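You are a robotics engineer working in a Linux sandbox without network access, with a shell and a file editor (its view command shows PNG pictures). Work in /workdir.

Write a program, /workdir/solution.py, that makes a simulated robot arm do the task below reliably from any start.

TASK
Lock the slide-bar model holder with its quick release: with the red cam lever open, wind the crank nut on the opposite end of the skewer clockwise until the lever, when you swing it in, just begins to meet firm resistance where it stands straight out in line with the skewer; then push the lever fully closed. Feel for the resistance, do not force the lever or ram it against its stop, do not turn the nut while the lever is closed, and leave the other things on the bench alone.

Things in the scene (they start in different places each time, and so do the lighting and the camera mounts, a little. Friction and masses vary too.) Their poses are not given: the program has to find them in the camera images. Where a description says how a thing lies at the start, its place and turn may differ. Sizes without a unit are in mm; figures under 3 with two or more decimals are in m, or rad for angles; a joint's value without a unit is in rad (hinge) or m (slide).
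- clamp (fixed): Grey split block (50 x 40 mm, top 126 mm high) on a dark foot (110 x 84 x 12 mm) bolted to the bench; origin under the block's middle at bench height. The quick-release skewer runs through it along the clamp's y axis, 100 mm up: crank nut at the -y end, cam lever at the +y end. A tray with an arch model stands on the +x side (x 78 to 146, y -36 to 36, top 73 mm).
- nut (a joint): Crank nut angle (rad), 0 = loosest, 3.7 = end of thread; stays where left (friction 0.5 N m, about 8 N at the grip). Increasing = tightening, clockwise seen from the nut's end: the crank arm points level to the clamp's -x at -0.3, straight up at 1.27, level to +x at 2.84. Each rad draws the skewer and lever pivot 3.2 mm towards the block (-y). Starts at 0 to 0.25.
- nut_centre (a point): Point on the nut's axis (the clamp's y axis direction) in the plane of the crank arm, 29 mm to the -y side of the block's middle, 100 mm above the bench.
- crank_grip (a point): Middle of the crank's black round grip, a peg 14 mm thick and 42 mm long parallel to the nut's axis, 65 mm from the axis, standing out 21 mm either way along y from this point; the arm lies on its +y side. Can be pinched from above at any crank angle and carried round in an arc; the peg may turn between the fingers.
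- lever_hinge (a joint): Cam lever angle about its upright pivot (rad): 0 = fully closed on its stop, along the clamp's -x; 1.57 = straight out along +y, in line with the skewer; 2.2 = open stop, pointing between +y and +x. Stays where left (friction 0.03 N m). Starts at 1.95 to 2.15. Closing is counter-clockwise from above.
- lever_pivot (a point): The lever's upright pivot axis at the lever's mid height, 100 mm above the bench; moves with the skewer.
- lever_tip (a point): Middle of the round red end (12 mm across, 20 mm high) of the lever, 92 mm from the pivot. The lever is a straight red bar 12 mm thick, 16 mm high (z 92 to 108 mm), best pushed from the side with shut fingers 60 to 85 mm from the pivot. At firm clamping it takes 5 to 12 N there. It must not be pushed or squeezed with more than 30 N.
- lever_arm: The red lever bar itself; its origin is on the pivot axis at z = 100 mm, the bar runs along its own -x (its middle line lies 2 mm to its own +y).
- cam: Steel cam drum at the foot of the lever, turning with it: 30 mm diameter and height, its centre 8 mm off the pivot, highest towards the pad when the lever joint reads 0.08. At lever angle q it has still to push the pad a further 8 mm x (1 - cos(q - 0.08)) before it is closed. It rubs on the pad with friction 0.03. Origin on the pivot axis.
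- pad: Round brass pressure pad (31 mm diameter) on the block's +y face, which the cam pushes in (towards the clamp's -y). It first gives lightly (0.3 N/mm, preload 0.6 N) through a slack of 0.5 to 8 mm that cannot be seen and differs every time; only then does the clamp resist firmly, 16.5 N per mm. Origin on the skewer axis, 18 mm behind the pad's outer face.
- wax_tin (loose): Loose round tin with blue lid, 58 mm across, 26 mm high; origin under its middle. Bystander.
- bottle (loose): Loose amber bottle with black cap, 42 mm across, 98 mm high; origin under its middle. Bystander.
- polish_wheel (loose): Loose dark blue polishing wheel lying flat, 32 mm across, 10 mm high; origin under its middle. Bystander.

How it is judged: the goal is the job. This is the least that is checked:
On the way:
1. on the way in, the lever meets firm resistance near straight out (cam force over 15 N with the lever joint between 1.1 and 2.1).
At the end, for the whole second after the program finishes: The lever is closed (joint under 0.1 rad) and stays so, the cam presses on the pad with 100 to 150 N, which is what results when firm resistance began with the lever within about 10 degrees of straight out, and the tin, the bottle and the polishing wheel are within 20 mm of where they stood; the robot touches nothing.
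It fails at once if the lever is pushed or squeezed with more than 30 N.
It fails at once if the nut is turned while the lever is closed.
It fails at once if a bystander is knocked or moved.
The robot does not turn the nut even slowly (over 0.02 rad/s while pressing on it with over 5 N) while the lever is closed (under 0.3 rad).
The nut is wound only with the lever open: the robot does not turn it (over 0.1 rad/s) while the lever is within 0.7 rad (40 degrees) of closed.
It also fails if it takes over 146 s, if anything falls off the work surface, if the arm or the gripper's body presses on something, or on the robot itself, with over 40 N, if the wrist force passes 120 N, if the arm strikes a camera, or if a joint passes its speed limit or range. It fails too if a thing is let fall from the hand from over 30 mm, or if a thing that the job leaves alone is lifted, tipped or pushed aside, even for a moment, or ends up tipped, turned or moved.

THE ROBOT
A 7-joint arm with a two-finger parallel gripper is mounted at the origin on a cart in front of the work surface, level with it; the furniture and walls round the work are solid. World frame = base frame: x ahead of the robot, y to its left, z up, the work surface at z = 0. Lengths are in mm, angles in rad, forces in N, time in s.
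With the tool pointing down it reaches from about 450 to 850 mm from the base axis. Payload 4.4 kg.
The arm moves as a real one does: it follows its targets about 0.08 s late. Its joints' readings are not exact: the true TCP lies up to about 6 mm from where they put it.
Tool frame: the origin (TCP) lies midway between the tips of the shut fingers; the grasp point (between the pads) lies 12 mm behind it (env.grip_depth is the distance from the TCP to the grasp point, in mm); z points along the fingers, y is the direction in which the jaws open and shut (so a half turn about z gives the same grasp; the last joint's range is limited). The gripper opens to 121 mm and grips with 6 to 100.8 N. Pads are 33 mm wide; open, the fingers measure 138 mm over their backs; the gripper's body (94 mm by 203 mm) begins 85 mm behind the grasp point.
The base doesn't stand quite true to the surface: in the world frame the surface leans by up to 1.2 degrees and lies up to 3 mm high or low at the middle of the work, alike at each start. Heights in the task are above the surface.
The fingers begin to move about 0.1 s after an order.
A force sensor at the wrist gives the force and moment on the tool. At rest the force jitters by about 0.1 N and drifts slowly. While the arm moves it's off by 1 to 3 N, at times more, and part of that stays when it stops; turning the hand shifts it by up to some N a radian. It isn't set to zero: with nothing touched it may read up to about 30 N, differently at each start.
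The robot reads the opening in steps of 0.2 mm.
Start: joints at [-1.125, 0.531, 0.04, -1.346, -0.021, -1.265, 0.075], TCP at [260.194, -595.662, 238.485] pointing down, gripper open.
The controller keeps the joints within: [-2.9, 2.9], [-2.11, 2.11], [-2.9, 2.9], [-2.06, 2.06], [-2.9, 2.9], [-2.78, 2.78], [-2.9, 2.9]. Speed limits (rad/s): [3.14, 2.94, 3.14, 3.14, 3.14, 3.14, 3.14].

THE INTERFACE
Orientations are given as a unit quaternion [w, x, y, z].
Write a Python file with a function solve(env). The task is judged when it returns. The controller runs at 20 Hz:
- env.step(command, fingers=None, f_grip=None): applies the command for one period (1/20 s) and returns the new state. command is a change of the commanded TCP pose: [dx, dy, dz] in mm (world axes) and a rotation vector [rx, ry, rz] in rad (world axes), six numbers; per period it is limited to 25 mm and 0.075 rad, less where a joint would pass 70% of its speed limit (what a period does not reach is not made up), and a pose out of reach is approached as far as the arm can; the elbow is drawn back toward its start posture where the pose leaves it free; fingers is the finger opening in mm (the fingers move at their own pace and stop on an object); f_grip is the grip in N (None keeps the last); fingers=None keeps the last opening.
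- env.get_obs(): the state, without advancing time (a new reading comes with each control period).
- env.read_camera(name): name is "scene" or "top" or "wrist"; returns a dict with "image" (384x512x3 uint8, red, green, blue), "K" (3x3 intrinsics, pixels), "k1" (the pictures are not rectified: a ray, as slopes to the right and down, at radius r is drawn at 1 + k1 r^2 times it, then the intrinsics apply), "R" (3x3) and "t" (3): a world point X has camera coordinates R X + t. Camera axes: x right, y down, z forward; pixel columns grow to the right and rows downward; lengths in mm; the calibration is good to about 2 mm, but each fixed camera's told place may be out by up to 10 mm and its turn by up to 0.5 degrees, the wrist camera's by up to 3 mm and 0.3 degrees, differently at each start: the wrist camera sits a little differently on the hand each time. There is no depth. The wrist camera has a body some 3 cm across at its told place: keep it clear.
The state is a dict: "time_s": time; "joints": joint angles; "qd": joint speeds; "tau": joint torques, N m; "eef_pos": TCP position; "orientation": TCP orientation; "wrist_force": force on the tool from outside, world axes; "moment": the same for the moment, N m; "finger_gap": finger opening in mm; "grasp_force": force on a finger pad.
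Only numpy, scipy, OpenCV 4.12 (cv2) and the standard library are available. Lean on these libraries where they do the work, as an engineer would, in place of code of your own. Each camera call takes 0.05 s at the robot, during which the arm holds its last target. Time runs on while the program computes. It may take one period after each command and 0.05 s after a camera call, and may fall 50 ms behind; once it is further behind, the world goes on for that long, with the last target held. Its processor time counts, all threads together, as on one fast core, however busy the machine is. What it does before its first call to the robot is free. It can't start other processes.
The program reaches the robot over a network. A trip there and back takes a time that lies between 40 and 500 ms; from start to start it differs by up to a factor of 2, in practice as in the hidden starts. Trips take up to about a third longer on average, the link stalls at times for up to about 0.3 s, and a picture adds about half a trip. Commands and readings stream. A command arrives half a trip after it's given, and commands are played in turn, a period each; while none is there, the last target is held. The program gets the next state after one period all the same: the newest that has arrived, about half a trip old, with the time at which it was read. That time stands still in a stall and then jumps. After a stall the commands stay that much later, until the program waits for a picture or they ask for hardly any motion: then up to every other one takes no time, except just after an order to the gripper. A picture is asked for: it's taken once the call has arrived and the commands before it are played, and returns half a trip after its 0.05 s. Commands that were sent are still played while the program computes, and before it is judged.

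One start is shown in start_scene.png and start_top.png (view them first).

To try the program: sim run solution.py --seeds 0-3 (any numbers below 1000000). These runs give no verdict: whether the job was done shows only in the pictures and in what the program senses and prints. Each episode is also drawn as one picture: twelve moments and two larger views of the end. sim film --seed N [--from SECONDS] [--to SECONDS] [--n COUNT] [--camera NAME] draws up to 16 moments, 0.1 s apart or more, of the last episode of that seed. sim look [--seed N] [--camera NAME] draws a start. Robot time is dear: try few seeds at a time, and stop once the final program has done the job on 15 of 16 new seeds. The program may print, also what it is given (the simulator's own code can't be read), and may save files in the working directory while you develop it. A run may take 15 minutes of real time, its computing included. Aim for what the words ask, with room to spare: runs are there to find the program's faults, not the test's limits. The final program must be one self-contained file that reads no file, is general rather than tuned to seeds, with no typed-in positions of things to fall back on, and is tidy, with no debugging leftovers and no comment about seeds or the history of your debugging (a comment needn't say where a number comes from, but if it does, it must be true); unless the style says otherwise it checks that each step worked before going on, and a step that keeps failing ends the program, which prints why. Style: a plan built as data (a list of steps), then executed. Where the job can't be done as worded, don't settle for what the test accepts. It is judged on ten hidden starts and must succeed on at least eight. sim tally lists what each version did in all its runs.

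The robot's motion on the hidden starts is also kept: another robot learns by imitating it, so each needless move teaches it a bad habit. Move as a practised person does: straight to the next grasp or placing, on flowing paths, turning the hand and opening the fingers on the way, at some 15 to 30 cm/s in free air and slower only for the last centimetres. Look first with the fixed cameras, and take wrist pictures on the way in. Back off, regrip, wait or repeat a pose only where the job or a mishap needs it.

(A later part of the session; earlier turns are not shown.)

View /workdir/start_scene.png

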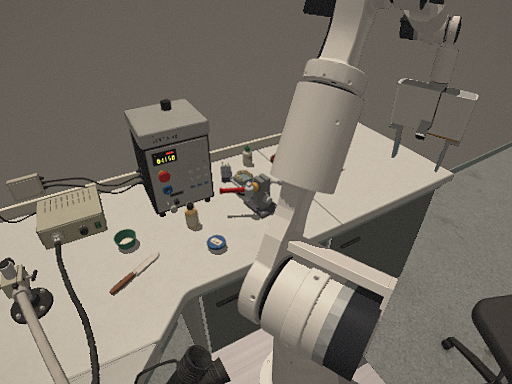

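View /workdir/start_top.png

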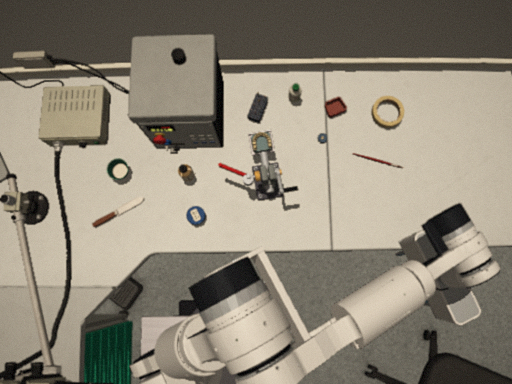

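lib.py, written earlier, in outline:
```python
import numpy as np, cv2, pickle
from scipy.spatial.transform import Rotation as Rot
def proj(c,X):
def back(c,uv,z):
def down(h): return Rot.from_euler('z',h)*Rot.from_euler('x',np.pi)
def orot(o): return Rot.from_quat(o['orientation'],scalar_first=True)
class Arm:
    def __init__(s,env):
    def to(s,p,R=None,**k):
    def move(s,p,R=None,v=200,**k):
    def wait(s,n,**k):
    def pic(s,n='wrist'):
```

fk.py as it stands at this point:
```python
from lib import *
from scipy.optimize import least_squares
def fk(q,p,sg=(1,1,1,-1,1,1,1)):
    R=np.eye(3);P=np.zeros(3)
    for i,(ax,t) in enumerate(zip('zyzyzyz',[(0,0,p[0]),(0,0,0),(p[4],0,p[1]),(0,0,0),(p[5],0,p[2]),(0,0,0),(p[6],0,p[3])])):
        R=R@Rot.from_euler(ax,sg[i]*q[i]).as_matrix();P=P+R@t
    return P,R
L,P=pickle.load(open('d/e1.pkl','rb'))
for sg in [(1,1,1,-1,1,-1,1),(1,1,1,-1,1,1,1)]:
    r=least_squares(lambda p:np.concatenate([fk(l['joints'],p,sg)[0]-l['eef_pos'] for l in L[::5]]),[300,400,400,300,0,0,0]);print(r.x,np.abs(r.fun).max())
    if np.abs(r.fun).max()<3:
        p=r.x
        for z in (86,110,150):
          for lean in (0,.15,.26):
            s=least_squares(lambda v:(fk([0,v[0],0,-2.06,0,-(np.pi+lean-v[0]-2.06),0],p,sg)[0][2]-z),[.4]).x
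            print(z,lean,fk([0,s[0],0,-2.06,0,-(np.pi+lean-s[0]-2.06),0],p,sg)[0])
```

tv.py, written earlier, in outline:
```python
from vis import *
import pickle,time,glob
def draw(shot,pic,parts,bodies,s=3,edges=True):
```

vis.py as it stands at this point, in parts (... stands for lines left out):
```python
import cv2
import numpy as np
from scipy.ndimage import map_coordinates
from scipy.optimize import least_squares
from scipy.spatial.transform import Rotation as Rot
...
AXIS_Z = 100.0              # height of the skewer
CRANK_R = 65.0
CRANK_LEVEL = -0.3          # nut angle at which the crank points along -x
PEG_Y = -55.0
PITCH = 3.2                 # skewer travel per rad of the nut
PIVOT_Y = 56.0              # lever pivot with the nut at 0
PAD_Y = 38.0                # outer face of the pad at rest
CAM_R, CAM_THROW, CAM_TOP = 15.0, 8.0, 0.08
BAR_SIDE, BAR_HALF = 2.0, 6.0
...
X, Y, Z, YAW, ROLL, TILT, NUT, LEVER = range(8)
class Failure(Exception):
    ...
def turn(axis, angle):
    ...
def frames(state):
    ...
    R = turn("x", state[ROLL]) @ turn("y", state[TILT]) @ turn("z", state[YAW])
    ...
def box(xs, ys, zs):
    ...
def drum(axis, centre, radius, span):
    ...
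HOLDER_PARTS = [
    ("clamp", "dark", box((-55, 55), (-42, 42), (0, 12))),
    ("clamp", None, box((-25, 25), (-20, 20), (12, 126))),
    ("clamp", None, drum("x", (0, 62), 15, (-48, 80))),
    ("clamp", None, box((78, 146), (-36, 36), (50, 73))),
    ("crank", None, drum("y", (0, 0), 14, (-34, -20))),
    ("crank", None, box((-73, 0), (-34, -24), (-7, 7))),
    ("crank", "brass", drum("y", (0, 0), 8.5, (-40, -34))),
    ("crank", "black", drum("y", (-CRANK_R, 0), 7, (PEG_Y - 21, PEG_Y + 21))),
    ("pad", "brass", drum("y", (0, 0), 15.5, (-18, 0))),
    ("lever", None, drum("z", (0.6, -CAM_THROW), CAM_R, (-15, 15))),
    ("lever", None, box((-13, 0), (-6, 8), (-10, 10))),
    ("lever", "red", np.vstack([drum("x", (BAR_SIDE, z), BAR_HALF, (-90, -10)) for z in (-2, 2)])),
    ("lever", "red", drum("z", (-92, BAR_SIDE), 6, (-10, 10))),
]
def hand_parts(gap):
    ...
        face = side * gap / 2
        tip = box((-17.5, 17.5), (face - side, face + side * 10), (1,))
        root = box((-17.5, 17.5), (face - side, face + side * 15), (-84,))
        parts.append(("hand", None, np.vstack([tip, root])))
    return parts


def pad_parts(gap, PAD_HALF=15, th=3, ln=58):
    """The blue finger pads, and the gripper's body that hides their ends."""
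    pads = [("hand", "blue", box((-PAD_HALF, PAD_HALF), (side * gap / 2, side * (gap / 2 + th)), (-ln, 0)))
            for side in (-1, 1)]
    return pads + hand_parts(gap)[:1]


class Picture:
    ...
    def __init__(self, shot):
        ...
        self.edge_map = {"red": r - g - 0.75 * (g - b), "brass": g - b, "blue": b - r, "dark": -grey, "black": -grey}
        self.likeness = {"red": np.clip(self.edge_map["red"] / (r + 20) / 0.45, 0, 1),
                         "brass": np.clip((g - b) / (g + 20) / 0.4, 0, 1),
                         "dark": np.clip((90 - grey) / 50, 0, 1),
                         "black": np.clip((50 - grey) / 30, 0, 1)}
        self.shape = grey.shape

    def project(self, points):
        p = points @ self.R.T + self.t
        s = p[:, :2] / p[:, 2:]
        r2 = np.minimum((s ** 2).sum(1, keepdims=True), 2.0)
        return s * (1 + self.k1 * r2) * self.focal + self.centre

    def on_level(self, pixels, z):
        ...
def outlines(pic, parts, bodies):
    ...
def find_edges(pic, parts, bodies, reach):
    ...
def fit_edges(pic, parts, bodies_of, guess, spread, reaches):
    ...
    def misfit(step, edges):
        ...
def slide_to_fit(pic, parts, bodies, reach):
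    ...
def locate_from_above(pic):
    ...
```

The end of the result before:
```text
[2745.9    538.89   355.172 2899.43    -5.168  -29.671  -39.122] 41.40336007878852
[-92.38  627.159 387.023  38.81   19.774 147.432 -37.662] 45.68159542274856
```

```bash
cd /workdir; cat > fk.py <<'E'
from lib import *
import itertools
from scipy.optimize import least_squares
def fk(q,p,sg):
    R=np.eye(3);P=np.zeros(3)
    for i,(ax,t) in enumerate(zip('zyzyzyz',[(0,0,p[0]),(0,0,0),(p[4],p[7],p[1]),(0,0,0),(p[5],p[8],p[2]),(0,0,0),(p[6],0,p[3])])):
        R=R@Rot.from_euler(ax,sg[i]*q[i]).as_matrix();P=P+R@t
    return P,R
L,P=pickle.load(open('d/e1.pkl','rb'))
for a,b in itertools.product((1,-1),(1,-1)):
    sg=(1,1,a,-1,b,-1,1)
    p0=np.array([300,400,400,300,0,0,0,0,0.])
    r=least_squares(lambda p:np.concatenate([fk(l['joints'],p,sg)[0]-l['eef_pos'] for l in L[::8]]+[(p-p0)*1e-3]),p0);print(sg,r.x,np.abs(r.fun).max())
    if np.abs(r.fun).max()<3:
        p=r.x
        for z in (86,110,150):
          for lean in (0,.15,.26):
            s=least_squares(lambda v:(fk([0,v[0],0,-2.06,0,-(np.pi+lean-v[0]-2.06),0],p,sg)[0][2]-z),[.4]).x
            print(z,lean,fk([0,s[0],0,-2.06,0,-(np.pi+lean-s[0]-2.06),0],p,sg)[0])
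E
python3 fk.py; python3 -c "
from lib import *
L,P=pickle.load(open('d/e1.pkl','rb'))
for l in L[::30]: print(l['joints'],l['eef_pos'],np.hypot(*l['eef_pos'][:2]))"
```

```text
(1, 1, 1, -1, 1, -1, 1) [421.426 536.797 390.015 524.86   -1.394   4.977  -8.308  15.512 -49.298] 14.404926236691722
(1, 1, 1, -1, -1, -1, 1) [-114.929  523.581  390.598  -23.631    1.648    3.541  -10.285  -92.3     59.728] 14.453198047014553
(1, 1, -1, -1, 1, -1, 1) [-878.88   467.433  379.67  -898.298   30.714   56.623  -39.231   -0.013  -15.707] 73.49319960968307
(1, 1, -1, -1, -1, -1, 1) [10365.016   908.447   269.288 10885.878   -94.209    22.068   -81.477   -31.934    32.228] 126.73955057912872
[-1.125  0.531  0.04  -1.346 -0.021 -1.265  0.075] [ 260.292 -595.614  238.473] 650.005523835767
[-0.887  0.392 -0.041 -1.546  0.017 -1.203  0.55 ] [ 316.296 -474.357  249.876] 570.1384521654143
[-0.59   0.285 -0.059 -1.678  0.018 -1.18   1.149] [ 387.832 -333.946  259.573] 511.7942826480926
[-0.38   0.344 -0.03  -1.787  0.012 -1.011  1.387] [ 455.753 -235.602  190.094] 513.0486997154426
[-0.447  0.397 -0.044 -1.735  0.02  -1.01   1.302] [ 457.647 -280.994  180.047] 537.027480574069
[-0.495  0.432  0.074 -1.659 -0.036 -1.05   0.891] [ 500.883 -279.961  183.447] 573.8138625172301
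[-0.621  0.403  0.176 -1.686 -0.079 -1.06  -0.19 ] [ 481.087 -303.026  190.065] 568.5673943503676
[-0.487  0.412 -0.035 -1.68   0.016 -1.049  0.372] [ 462.691 -304.08   190.679] 553.6677798859128
[-0.331  0.422 -0.31  -1.708  0.146 -1.033  1.651] [ 421.444 -306.044  190.67 ] 520.8435122595916
```

```bash
cd /workdir; python3 - <<'E'
s=open('vis.py').read()
s=s.replace('def pad_parts(gap, PAD_HALF=15, th=3, ln=58):','def pad_parts(gap):').replace('box((-PAD_HALF, PAD_HALF), (side * gap / 2, side * (gap / 2 + th)), (-ln, 0)))\n            for side','box((-15, 15), (side * gap / 2, side * (gap / 2 + 3)), (-57, 0))) for side')
open('vis.py','w').write(s)
E
cat > ctl.py <<'E'


def locate_from_wrist(shot, obs, guess, spread, reach):
    """Refine the holder's state in a wrist picture, measured against the finger pads in the same picture."""
    pic = Picture(shot)
    R, tcp = tool_rotation(obs), obs["eef_pos"]
    offset, share = fit_edges(pic, pad_parts(obs["finger_gap"]), lambda s: {"hand": (R, tcp + R @ s)},
                              np.zeros(3), np.array([3, 3, 0.2]), (7, 4, 2))
    if share > 0.5:
        pic.shift(-R @ offset)
    parts = HOLDER_PARTS + hand_parts(obs["finger_gap"])

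    def bodies_of(state):
        return {**frames(state), "hand": (R, tcp)}

    guess = guess.copy()
    guess[:3] += slide_to_fit(pic, parts, bodies_of(guess), reach)[0]
    return fit_edges(pic, parts, bodies_of, guess, np.array(spread), (6, 4, 3, 2, 2))


# ---------------------------------------------------------------- moving the arm
DT = 0.05
FREE_SPEED, NEAR_SPEED = 280.0, 90.0        # mm/s
ACCELERATION = 600.0                        # mm/s^2
TURN_LENGTH = 230.0                         # a rad of hand turn counts as this much path
BUMP = 15.0                                 # N that mean a collision in free air


def tool_rotation(obs):
    return Rot.from_quat(obs["orientation"], scalar_first=True).as_matrix()


def rotation_between(start, end):
    return Rot.from_matrix(end @ start.T).as_rotvec()


def timed_path(corners, speeds, blends):
    """One point a period along a polyline with rounded corners, from rest to rest."""
    points, limits = [corners[0]], [0.0]

    def extend(control, end, speed_from, speed_to):
        start = points[-1]
        count = int(np.linalg.norm(control - start) + np.linalg.norm(end - control)) + 2
        for u in np.linspace(0, 1, count + 1)[1:]:
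            points.append((1 - u) ** 2 * start + 2 * u * (1 - u) * control + u ** 2 * end)
            limits.append(speed_from + u * (speed_to - speed_from))

    for i in range(1, len(corners) - 1):
        back, ahead = corners[i - 1] - corners[i], corners[i + 1] - corners[i]
        enter = corners[i] + back * min(blends[i - 1] / np.linalg.norm(back), 0.49)
        leave = corners[i] + ahead * min(blends[i - 1] / np.linalg.norm(ahead), 0.49)
        extend((points[-1] + enter) / 2, enter, speeds[i - 1], speeds[i - 1])
        extend(corners[i], leave, speeds[i - 1], speeds[i])
    extend((points[-1] + corners[-1]) / 2, corners[-1], speeds[-1], speeds[-1])

    points, speed = np.array(points), np.array(limits)
    pieces = np.diff(points, axis=0)
    ds = np.maximum(np.linalg.norm(pieces, axis=1), 1e-9)
    bend = np.linalg.norm(np.diff(pieces / ds[:, None], axis=0), axis=1) / ds[1:]
    speed[1:-1] = np.minimum(speed[1:-1], np.sqrt(1.5 * ACCELERATION / (bend + 1e-9)))
    speed[-1] = 0.0
    for i in range(len(ds)):
        speed[i + 1] = min(speed[i + 1], np.sqrt(speed[i] ** 2 + 2 * ACCELERATION * ds[i]))
    for i in reversed(range(len(ds))):
        speed[i] = min(speed[i], np.sqrt(speed[i + 1] ** 2 + 2 * ACCELERATION * ds[i]))
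    times = np.r_[0, np.cumsum(2 * ds / (speed[1:] + speed[:-1]))]
    ticks = np.linspace(0, times[-1], int(times[-1] / DT) + 2)[1:]
    return np.stack([np.interp(ticks, times, c) for c in points.T], axis=1)


class Ramp:
    """An angle that is steered towards a goal with limited speed and acceleration."""

    def __init__(self, angle, acceleration):
        self.angle, self.rate, self.acceleration = angle, 0.0, acceleration

    def advance(self, goal, speed):
        """Move on by one period; False once it rests at the goal."""
        left, change = goal - self.angle, self.acceleration * DT
        if abs(left) < 1e-4 and abs(self.rate) <= change:
            self.rate = 0.0
            return False
        braking = np.sqrt(change ** 2 / 4 + 2 * self.acceleration * abs(left)) - change / 2
        wanted = np.sign(left) * min(speed, braking, abs(left) / DT)
        self.rate += np.clip(wanted - self.rate, -change, change)
        self.angle += self.rate * DT
        return True


class Arm:
    """Keeps the commanded pose and the newest reading."""

    def __init__(self, env):
        self.env = env
        self.obs = env.get_obs()
        self.position, self.rotation = self.obs["eef_pos"].copy(), tool_rotation(self.obs)
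        self.zero = self.obs["wrist_force"].copy()

    @property
    def force(self):
        return self.obs["wrist_force"] - self.zero

    def step(self, position, rotation, fingers=None, grip=None):
        command = np.r_[position - self.position, rotation_between(self.rotation, rotation)]
        self.obs = self.env.step(command, fingers=fingers, f_grip=grip)
        self.position, self.rotation = position, rotation

    def hold(self, fingers=None, grip=None):
        self.step(self.position, self.rotation, fingers, grip)

    def glide(self, legs, fingers=None):
        """Flow through legs given as (position, rotation, speed, rounding of the corner at its end)."""
        start = self.rotation
        corners = [np.r_[self.position, 0, 0, 0]]
        corners += [np.r_[p, rotation_between(start, R) * TURN_LENGTH] for p, R, _, _ in legs]
        for point in timed_path(corners, [leg[2] for leg in legs], [leg[3] for leg in legs]):
            self.step(point[:3], Rot.from_rotvec(point[3:] / TURN_LENGTH).as_matrix() @ start, fingers)
            fingers = None
            if np.linalg.norm(self.force) > BUMP:
                raise Failure(f"the hand met something on its way ({np.linalg.norm(self.force):.0f} N)")

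    def wrist_shot(self):
        """A wrist picture and the reading that goes with it."""
        for _ in range(2):
            self.hold()
        shot = self.env.read_camera("wrist")
        self.obs = self.env.get_obs()
        self.zero = self.obs["wrist_force"].copy()
        return shot, self.obs


# ---------------------------------------------------------------- feeling the cam
STRAIGHT = np.pi / 2
PAD_PRELOAD, PAD_SOFT, PAD_FIRM = 0.6, 0.3, 16.5      # N, N/mm, N/mm
CAM_FRICTION = 0.03
SLACK_RANGE = (0.5, 8.0)
PUSH_R = 77.0                                         # where the finger meets the lever


def pad_travel(nut, lever):
    """How far the cam has pushed the pad in."""
    return PAD_Y - (PIVOT_Y - PITCH * nut - CAM_R - CAM_THROW * np.cos(lever - CAM_TOP))


def nut_for(slack):
    """The nut angle at which this slack is used up just as the lever stands straight out."""
    return (slack - pad_travel(0.0, STRAIGHT)) / PITCH


def onset_angle(nut, slack):
    """The lever angle at which firm resistance begins."""
    return CAM_TOP + np.arccos(np.clip(np.cos(STRAIGHT - CAM_TOP) + PITCH * (nut_for(slack) - nut) / CAM_THROW, -1, 1))


def finger_load(nut, lever, slack):
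    """The force with which the cam resists the pushing finger."""
    travel = pad_travel(nut, lever)
    cam = (travel > 0) * (PAD_PRELOAD + PAD_SOFT * travel) + PAD_FIRM * np.maximum(travel - slack, 0)
    arm = CAM_THROW * np.sin(lever - CAM_TOP) + CAM_FRICTION * (CAM_R + CAM_THROW * np.cos(lever - CAM_TOP))
    return cam * arm / PUSH_R


def judge_slack(nut, samples):
    """Low, middle and high estimate of the slack from (lever angle, force on the finger) samples.
    The sensor's unknown offset, and its drift as the hand turns, are fitted along with it."""
    lever, force = np.array(samples).T
    slack = np.arange(SLACK_RANGE[0] - 1.5, SLACK_RANGE[1] + 1.0, 0.05)
    noise, drift = 0.7, 1.0
    rest = (force - finger_load(nut, lever, slack[:, None])) / noise
    rest -= rest.mean(1, keepdims=True)
    slope = (lever - lever.mean()) * drift / noise
    cost = (rest ** 2).sum(1) - (rest @ slope) ** 2 / (1 + slope @ slope)
    belief = np.cumsum(np.exp((cost.min() - cost) / 2))
    return slack[np.searchsorted(belief, np.array([0.05, 0.5, 0.95]) * belief[-1])]


# ---------------------------------------------------------------- the job
OPENING = 30.0              # finger opening round the peg and astride the lever
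PEG_GRIP = 25.0
PEG_DEPTH = 17.0            # how far the finger tips reach past the peg's axis
CRANK_LEAN = 0.2            # the hand leans away from the base, which keeps a near crank in reach
LEVER_LEAN = 0.26           # the hand leans towards the pivot, away from the things round the lever
SKEW = 0.07                 # the pushing finger leads with its outer edge
PAD_HALF_WIDTH = 16.0
LEVER_DEPTH = 13.0          # finger tips below the lever's middle
PLAY = (OPENING - 2 * BAR_HALF) / PUSH_R    # hand swing between one finger touching the lever and the other
LEVER_OPEN = 2.0
NUT_RANGE = (0.05, 3.55)
ONSET_TOLERANCE = 0.075     # rad from straight out
DOWN = turn("x", np.pi)


class Job:
    """The steps of the plan. A step may return more steps, which are then done first."""

    def __init__(self, env):
        self.arm = Arm(env)
        self.holder = None
        self.swing = None           # the lever angle at which the pushing finger stands
        self.nut_goal = nut_for(SLACK_RANGE[0] + 0.6)
        self.lever_seen = False

    def with_joint(self, joint, angle):
        state = self.holder.copy()
        state[joint] = angle
        return frames(state)

    def peg_pose(self, nut, back=0.0):
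        """Hand pose for pinching the peg, drawn back along the fingers by back."""
        bodies = self.with_joint(NUT, nut)
        crank, axis = bodies["crank"]
        R = bodies["clamp"][0] @ turn("y", CRANK_LEAN) @ turn("z", -np.pi / 2) @ DOWN
        return axis + crank @ (-CRANK_R, PEG_Y - 3, 0) + R[:, 2] * (PEG_DEPTH - back), R

    def lever_pose(self, swing, back=0.0):
        """Hand pose astride the lever, with one finger where it touches a lever at the angle swing."""
        lever, pivot = self.with_joint(LEVER, swing)["lever"]
        level = lever @ turn("z", SKEW)
        R = level @ turn("y", LEVER_LEAN) @ DOWN
        touch = pivot + lever @ (-PUSH_R, BAR_SIDE + BAR_HALF, -LEVER_DEPTH)
        return touch + level @ (PAD_HALF_WIDTH, -OPENING / 2, 0) - R[:, 2] * back, R

    def feel(self):
        """The lever angle at the pushing finger, and the force against that finger, by the newest reading."""
        obs = self.arm.obs
        clamp, pivot = self.with_joint(LEVER, 0.0)["lever"]
        R = tool_rotation(obs)
        x, y, _ = clamp.T @ (obs["eef_pos"] + R @ (-PAD_HALF_WIDTH / np.cos(LEVER_LEAN), -OPENING / 2, 0) - pivot)
        lever = np.arctan2(y, -x) - np.arcsin((BAR_SIDE + BAR_HALF) / np.hypot(x, y))
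        return lever, self.arm.force @ (clamp @ turn("z", -lever))[:, 1]

    def swing_to(self, goal, speed):
        """Swing the hand about the pivot, yielding what it feels each period."""
        while self.swing.advance(goal, speed):
            self.arm.step(*self.lever_pose(self.swing.angle))
            lever, load = self.feel()
            if abs(load) > 18:
                raise Failure(f"the lever takes {load:.0f} N at {lever:.2f} rad and must not be forced")
            yield lever, load

    def over_the_holder(self, target, R):
        """Legs that draw the fingers out along themselves and carry them above the holder to over target."""
        arm = self.arm
        peg_z = self.peg_pose(self.holder[NUT], PEG_DEPTH)[0][2]
        height = max(peg_z + 28, self.holder[Z] + 155)
        out = arm.position + arm.rotation[:, 2] * (height - arm.position[2]) / arm.rotation[2, 2]
        over = target + R[:, 2] * (max(height, target[2] + 12) - target[2]) / R[2, 2]
        return [(out, arm.rotation, 2 * NEAR_SPEED, 20), (over, R, FREE_SPEED, 25)]

    def look_at_holder(self, spread, reach):
        for _ in range(2):
            state, share = locate_from_wrist(*self.arm.wrist_shot(), self.holder, spread, reach)
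            if share > 0.55:
                return state
        raise Failure(f"the wrist picture does not match the holder ({share:.0%} of its edges)")

    def find_holder(self):
        for _ in range(3):
            try:
                self.holder, share = locate_from_above(Picture(self.arm.env.read_camera("top")))
            except Failure:
                continue
            if share > 0.55:
                return
        raise Failure("the holder is not to be found in the top picture")

    def go_to_crank(self):
        self.arm.glide([(*self.peg_pose(self.holder[NUT], 70), FREE_SPEED, 0)], fingers=OPENING)
        self.holder = self.look_at_holder((10, 10, 4, 0.03, 0.01, 0.01, 0.08, 0.001), 40)
        nut = self.holder[NUT]
        self.arm.glide([(*self.peg_pose(nut, 38), FREE_SPEED, 15), (*self.peg_pose(nut), NEAR_SPEED, 0)])

    def return_to_crank(self):
        target, R = self.peg_pose(self.holder[NUT])
        self.arm.glide(self.over_the_holder(target, R) + [(target, R, NEAR_SPEED, 0)])

    def pinch_peg(self):
        arm = self.arm
        arm.hold(fingers=0.0, grip=PEG_GRIP)
        for _ in range(50):
            arm.hold()
            if arm.obs["grasp_force"] > 0.5 * PEG_GRIP:
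                break
        if not 11 < arm.obs["finger_gap"] < 17:
            raise Failure(f"the fingers closed to {arm.obs['finger_gap']:.0f} mm, not on the 14 mm peg")

    def wind_nut(self):
        arm = self.arm
        nut = Ramp(self.holder[NUT], 3.0)
        while nut.advance(self.nut_goal, 1.0):
            arm.step(*self.peg_pose(nut.angle))
            if arm.obs["finger_gap"] < 10:
                raise Failure("the peg slipped out of the fingers")
            if np.linalg.norm(arm.force) > 60:
                raise Failure("the crank jams")
        self.holder[NUT] = nut.angle

    def release_peg(self):
        self.arm.hold(fingers=OPENING)
        for _ in range(50):
            self.arm.hold()
            if self.arm.obs["finger_gap"] > 17:
                return
        raise Failure("the fingers do not let go of the peg")

    def go_to_lever(self):
        if not self.lever_seen:
            hover, R = self.lever_pose(self.holder[LEVER] + PLAY / 2, 50)
            self.arm.glide(self.over_the_holder(hover, R) + [(hover, R, FREE_SPEED, 0)])
            self.holder = self.look_at_holder((4, 4, 2, 0.015, 0.004, 0.004, 0.02, 0.08), 10)
        self.swing = Ramp(self.holder[LEVER] + PLAY / 2, 2.5)
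        target, R = self.lever_pose(self.swing.angle)
        if self.lever_seen:
            legs = self.over_the_holder(target, R)
        else:
            legs = [(*self.lever_pose(self.swing.angle, 30), NEAR_SPEED, 10)]
        self.arm.glide(legs + [(target, R, NEAR_SPEED, 0)])
        self.lever_seen = True

    def feel_lever(self):
        """Swing the lever in until it is plain where firm resistance begins. If that is not straight out,
        ask for the nut to be wound further."""
        nut, samples = self.holder[NUT], []
        for lever, load in self.swing_to(0.45, 0.45):
            if self.swing.angle < lever < self.holder[LEVER] - 0.02:
                samples.append((lever, load))
            if len(samples) < 8:
                continue
            low, slack, high = judge_slack(nut, samples)
            if finger_load(nut, lever, high) > 3.0 or lever < 0.7:
                break
        onset = onset_angle(nut, slack)
        print(f"nut at {nut:.2f} rad: firm resistance begins at {onset:.2f} rad", low, slack, high)
        if abs(onset - STRAIGHT) < ONSET_TOLERANCE:
            return []
        self.nut_goal = np.clip(nut_for(min(slack, low + 0.7)), *NUT_RANGE)
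        return ADJUST

    def open_lever(self):
        for _ in self.swing_to(LEVER_OPEN + PLAY, 1.1):
            pass
        self.holder[LEVER] = LEVER_OPEN
        for _ in self.swing_to(LEVER_OPEN + PLAY - 0.04, 1.1):
            pass

    def close_lever(self):
        for _ in self.swing_to(0.07, 0.8):
            pass
        loads = []
        for lever, load in self.swing_to(-0.08, 0.04):
            loads.append(load)
            if lever < 0.07 and load > np.min(loads) + 4:
                break
        self.holder[LEVER] = 0.0

    def withdraw(self):
        self.arm.glide([(*self.lever_pose(PLAY / 2, 8), NEAR_SPEED, 6), (*self.lever_pose(PLAY / 2, 60), FREE_SPEED, 0)])

    def check_closed(self):
        state = self.look_at_holder((3, 3, 2, 0.005, 0.004, 0.004, 0.02, 0.1), 6)
        print("lever", state[LEVER])


WIND = ["pinch_peg", "wind_nut", "release_peg"]
ADJUST = ["open_lever", "return_to_crank", *WIND, "go_to_lever", "feel_lever"]
PLAN = ["find_holder", "go_to_crank", *WIND, "go_to_lever", "feel_lever", "close_lever", "withdraw", "check_closed"]


def solve(env):
    job, steps = Job(env), list(PLAN)
    while steps:
        step = steps.pop(0)
        try:
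            steps[:0] = getattr(job, step)() or []
        except Failure as why:
            print(f"stopped at {step}: {why}")
            return
E
python3 - <<'E'
s=open('/workdir/vis.py').read()
s=s.replace('''    def project(self, points):''','''    def shift(self, by):
        """Correct the camera's told place."""
        self.eye, self.t = self.eye + by, self.t - self.R @ by

    def project(self, points):''')
open('/workdir/vis.py','w').write(s)
E
cat vis.py ctl.py > solution.py
cat > devtail.py <<'E'


# ======== development logging
import pickle, time
np.set_printoptions(precision=3, suppress=True, linewidth=170)
class LogEnv:
    def __init__(s, env): s.env=env; s.log=[]; s.pics=[]; s.tag=''; s.job=None
    def get_obs(s): return s.env.get_obs()
    def step(s, c, **k):
        o=s.env.step(c, **k); j=s.job
        s.log.append(dict(o, tag=s.tag, cmd=j.arm.position+c[:3], zero=j.arm.zero, holder=None if j.holder is None else j.holder.copy(), swing=j.swing and j.swing.angle)); return o
    def read_camera(s, n):
        c=s.env.read_camera(n); j=s.job
        s.pics.append(dict(c, name=n, obs=s.env.get_obs(), tag=s.tag, holder=None if j.holder is None else j.holder.copy())); return c
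def truth(job, e):
    "let the lever spring back, and look at it"
    e.tag='truth'
    for _ in job.swing_to(job.swing.angle,0.5): pass
def solve(env):
    e=LogEnv(env); job=e.job=Job(e); steps=list(PLAN)
    try:
        while steps:
            step=e.tag=steps.pop(0)
            more=getattr(job,step)() or []
            print('%.1f'%job.arm.obs['time_s'],step,job.holder if step in('find_holder','go_to_crank','go_to_lever') else '')
            if TRUTH and step=='wind_nut':
                e.tag='truth_nut'; z=job.arm.zero; job.arm.wrist_shot(); job.arm.zero=z
            if TRUTH and step=='feel_lever':
                e.tag='truth'; a=job.onset
                for _ in job.swing_to(a+0.12,0.5): pass
                z=job.arm.zero; g=job.holder.copy(); g[LEVER]=a
                st,sh=locate_from_wrist(*job.arm.wrist_shot(),g,(2,2,2,.005,.004,.004,.02,.1),2); job.arm.zero=z
                print('   sprung back to',st,sh)
            steps[:0]=more
    except Failure as why: print('stopped',step,why)
    finally:
        f='d/run_%d.pkl'%(time.time()*10%1e7); pickle.dump((e.log,e.pics),open(f,'wb')); print(f)
E
mk(){ sed 's/^        onset = onset_angle/        onset = self.onset = onset_angle/' solution.py > dev.py; cat devtail.py >> dev.py; echo "TRUTH=$1" >> dev.py; }; declare -f mk > mk.sh; mk True; sim run dev.py --seeds 0
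```

```text
seed 0: ran (40.59 s, 0.41 s of it while the program computed)
  peaks (forces smoothed over 0.04 s; joint_speed as a share of its limit): {'wrist_N': 32.41, 'joint_speed': 0.31}
  printed:
    0.0 find_holder [ 439.805 -312.52    -0.028   -0.221   -0.      -0.001    0.108    2.12 ]
    3.8 go_to_crank [ 440.294 -313.153    1.444   -0.212   -0.004   -0.009    0.059    2.12 ]
    4.5 pinch_peg 
    5.9 wind_nut 
    7.3 release_peg 
    10.7 go_to_lever [ 440.726 -315.774    1.377   -0.202   -0.006   -0.012    1.067    2.121]
    nut at 1.07 rad: firm resistance begins at 0.53 rad 6.350000000000007 7.6000000000000085 8.850000000000009
    14.8 feel_lever 
       sprung back to [ 441.135 -314.355    2.82    -0.201   -0.006   -0.013    1.066    0.547] 0.9102564102564102
    18.5 open_lever 
    20.7 return_to_crank 
    21.4 pinch_peg 
    23.7 wind_nut 
    25.1 release_peg 
    27.4 go_to_lever [ 440.726 -315.774    1.377   -0.202   -0.006   -0.012    2.941    2.   ]
    nut at 2.94 rad: firm resistance begins at 1.57 rad 6.700000000000006 7.050000000000008 7.350000000000007
    30.0 feel_lever 
       sprung back to [ 440.088 -315.079    1.512   -0.202   -0.007   -0.013    2.939    1.576] 0.84
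    37.2 close_lever 
    38.1 withdraw 
    lever -0.003674199673828338
    39.0 check_closed 
    d/run_2261047.pkl
seed 0 drawn, picture: /workdir/pics/film_3_0.png
1 run
```

View /workdir/pics/film_3_0.png

```bash
cd /workdir; cat > an.py <<'E'
import sys,pickle,glob,os
from solution import *
from tv import draw
np.set_printoptions(precision=2,suppress=True,linewidth=170)
def plot(series,w=640,h=380,title='',xl=None,yl=None):
    im=np.full((h,w,3),255,np.uint8);A=np.vstack([np.c_[x,y] for x,y,_ in series if len(x)])
    x0,x1=xl or (A[:,0].min(),A[:,0].max()+1e-6);y0,y1=yl or (A[:,1].min()-.1,A[:,1].max()+.1)
    f=lambda x,y:(int(45+(x-x0)/(x1-x0)*(w-55)),int(h-22-(y-y0)/(y1-y0)*(h-45)))
    def ticks(a,b):
        s=10**np.floor(np.log10((b-a)/2));s*=2 if (b-a)/s>12 else (.5 if (b-a)/s<4 else 1);return np.arange(np.ceil(a/s)*s,b,s)
    for t in ticks(x0,x1): cv2.line(im,f(t,y0),f(t,y1),(225,)*3);cv2.putText(im,'%g'%round(t,3),(f(t,y0)[0]-10,h-6),0,.4,0)
    for t in ticks(y0,y1): cv2.line(im,f(x0,t),f(x1,t),(225,)*3);cv2.putText(im,'%g'%round(t,3),(2,f(x0,t)[1]+4),0,.4,0)
    for x,y,c in series:
        if len(x): cv2.polylines(im,[np.array([f(a,b) for a,b in zip(x,y)])],False,c,1,cv2.LINE_AA)
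    cv2.putText(im,title,(50,14),0,.5,0);return im
def felt(l):
    j=Job.__new__(Job);j.holder=l['holder'];j.arm=Arm.__new__(Arm);j.arm.obs=l;j.arm.zero=l['zero'];return j.feel()
def segs(L):
    S=[]
    for l in L:
        if not S or S[-1][0]!=l['tag']: S.append((l['tag'],[]))
        S[-1][1].append(l)
    return S
def grid(ims,n):
    ims=ims+[ims[0]*0]*(-len(ims)%n);return np.vstack([np.hstack(ims[i:i+n]) for i in range(0,len(ims),n)])
COL=[(0,0,220),(0,160,0),(220,0,0),(0,0,0),(200,0,200),(0,160,200)]
if __name__=='__main__':
    L,P=pickle.load(open(sys.argv[1],'rb'));ims=[];S=segs(L)
    for i,(tag,ls) in enumerate(S):
        if tag=='wind_nut':
            ls=S[i-1][1]+ls+S[i+1][1]+S[i+2][1][:15];C=frames(ls[0]['holder'])['clamp'][0];t=[l['time_s'] for l in ls];F=np.array([(l['wrist_force']-l['zero'])@C for l in ls])
            ims.append(plot([(t,F[:,k],COL[k]) for k in range(3)]+[(t,[l['finger_gap'] for l in ls],COL[3]),(t,[l['grasp_force'] for l in ls],COL[4])],title='wind F xyz(rgb) gap grasp'))
        if tag in('feel_lever','open_lever','close_lever'):
            A=np.array([felt(l) for l in ls]);ims.append(plot([(A[:,0],A[:,1],COL[0])],title=tag))
        if tag=='close_lever':
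            ls=ls+(S[i+1][1] if i+1<len(S) else []);A=np.array([felt(l) for l in ls]);ims.append(plot([(A[:,0],A[:,1],COL[0]),([l['swing'] for l in ls],A[:,1],COL[2])],title='stop',xl=(-.12,.2)))
    cv2.imwrite('m.png',grid(ims,3));ims=[]
    for sh in P[1:]:
        g=sh['holder'].copy();o=sh['obs']
        if sh['tag']=='truth': g[LEVER]=felt(dict(o,holder=g,zero=0))[0]-.12
        if sh['tag']=='truth_nut': st,q=locate_from_wrist(sh,o,g,(.5,.5,.5,.002,.002,.002,.15,.001),1)
        else: st,q=locate_from_wrist(sh,o,g,(10,10,4,.03,.01,.01,.08,.08),30 if sh['tag']=='go_to_crank' else 5)
        pic=Picture(sh);R=tool_rotation(o);off,s2=fit_edges(pic,pad_parts(o['finger_gap']),lambda s:{'hand':(R,o['eef_pos']+R@s)},np.zeros(3),np.array([3,3,.2]),(7,4,2));pic.shift(-R@off)
        print(sh['tag'],st[:3],np.round(st[3:],3).tolist(),round(q,2),'guess nut %.3f'%g[NUT],off,round(s2,2))
        ims.append(draw(sh,pic,HOLDER_PARTS+hand_parts(o['finger_gap']),{**frames(st),'hand':(R,o['eef_pos'])},2)[:620,170:870])
    cv2.imwrite('m2.png',grid(ims,3))
E
python3 an.py d/run_2261047.pkl
```

View /workdir/m.png

View /workdir/m2.png

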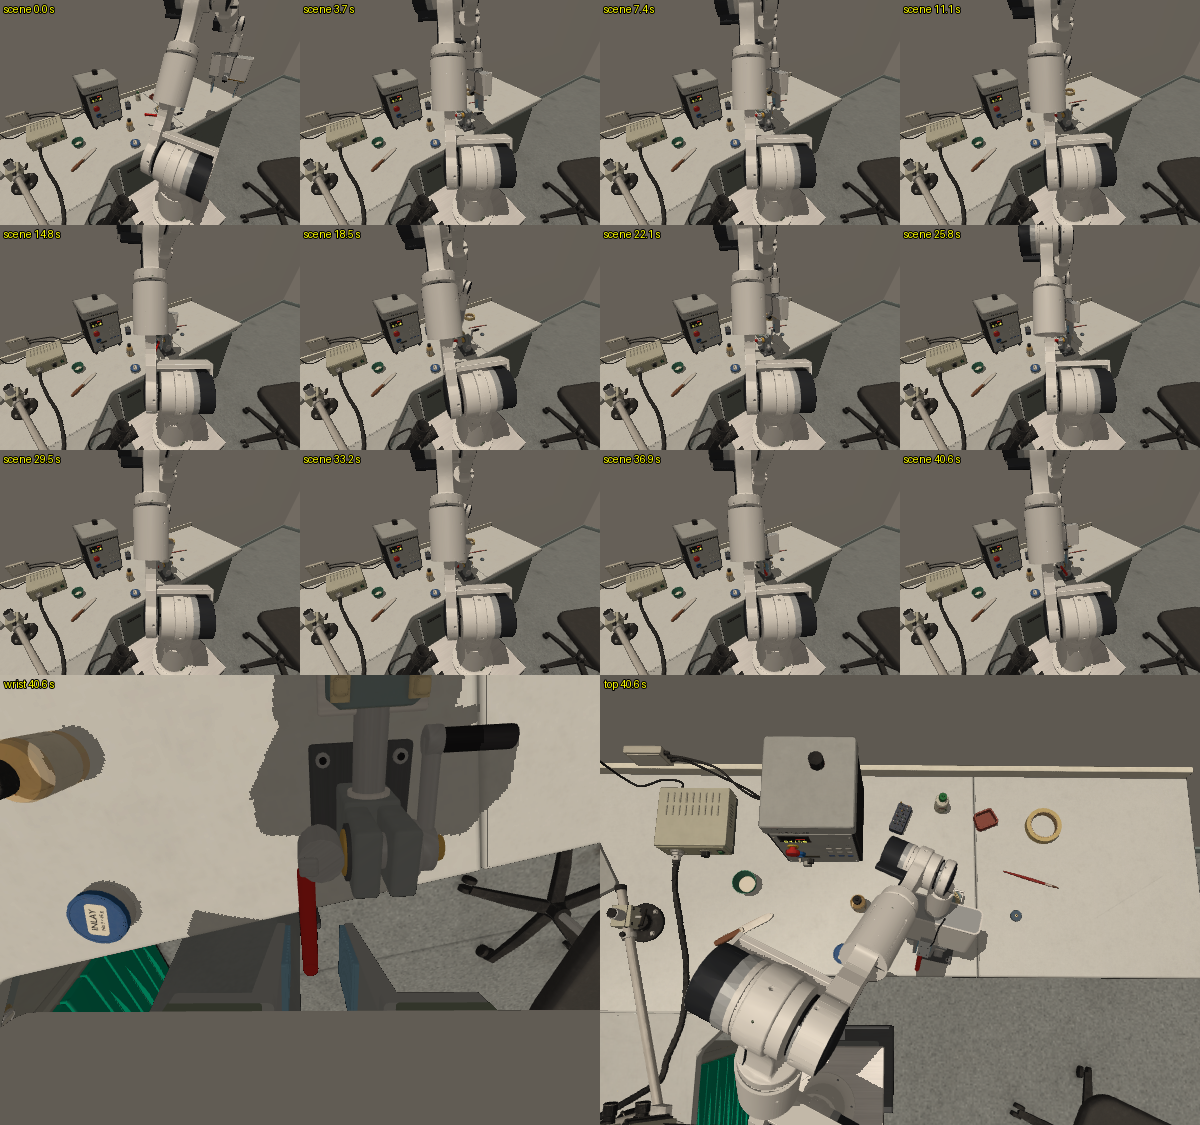

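```text
go_to_crank [ 440.29 -313.15    1.44] [-0.212, -0.004, -0.009, 0.059, 2.12] 0.82 guess nut 0.108 [-1.12  1.17 -0.01] 0.98
truth_nut [ 440.98 -314.14    1.49] [-0.212, -0.004, -0.009, 1.063, 2.12] 0.9 guess nut 1.081 [-1.44  1.92  0.01] 0.86
go_to_lever [ 441.75 -316.29    0.93] [-0.193, -0.012, -0.018, 1.062, 2.133] 0.88 guess nut 1.081 [-0.76  1.91 -0.01] 0.99
truth [ 441.47 -314.43    2.86] [-0.199, -0.007, -0.017, 1.069, 0.55] 0.92 guess nut 1.067 [-1.3   1.73 -0.01] 0.99
truth_nut [ 441.59 -315.01    1.44] [-0.202, -0.006, -0.012, 2.916, 2.0] 0.73 guess nut 2.941 [-1.37  1.84  0.01] 0.85
truth [ 441.39 -315.06   -0.21] [-0.194, -0.012, -0.022, 2.937, 1.588] 0.94 guess nut 2.941 [-1.17  1.63 -0.02] 0.99
check_closed [ 440.69 -313.21    0.49] [-0.199, -0.001, -0.014, 2.956, 0.001] 0.95 guess nut 2.941 [-0.94  1.76 -0.02] 1.0
```

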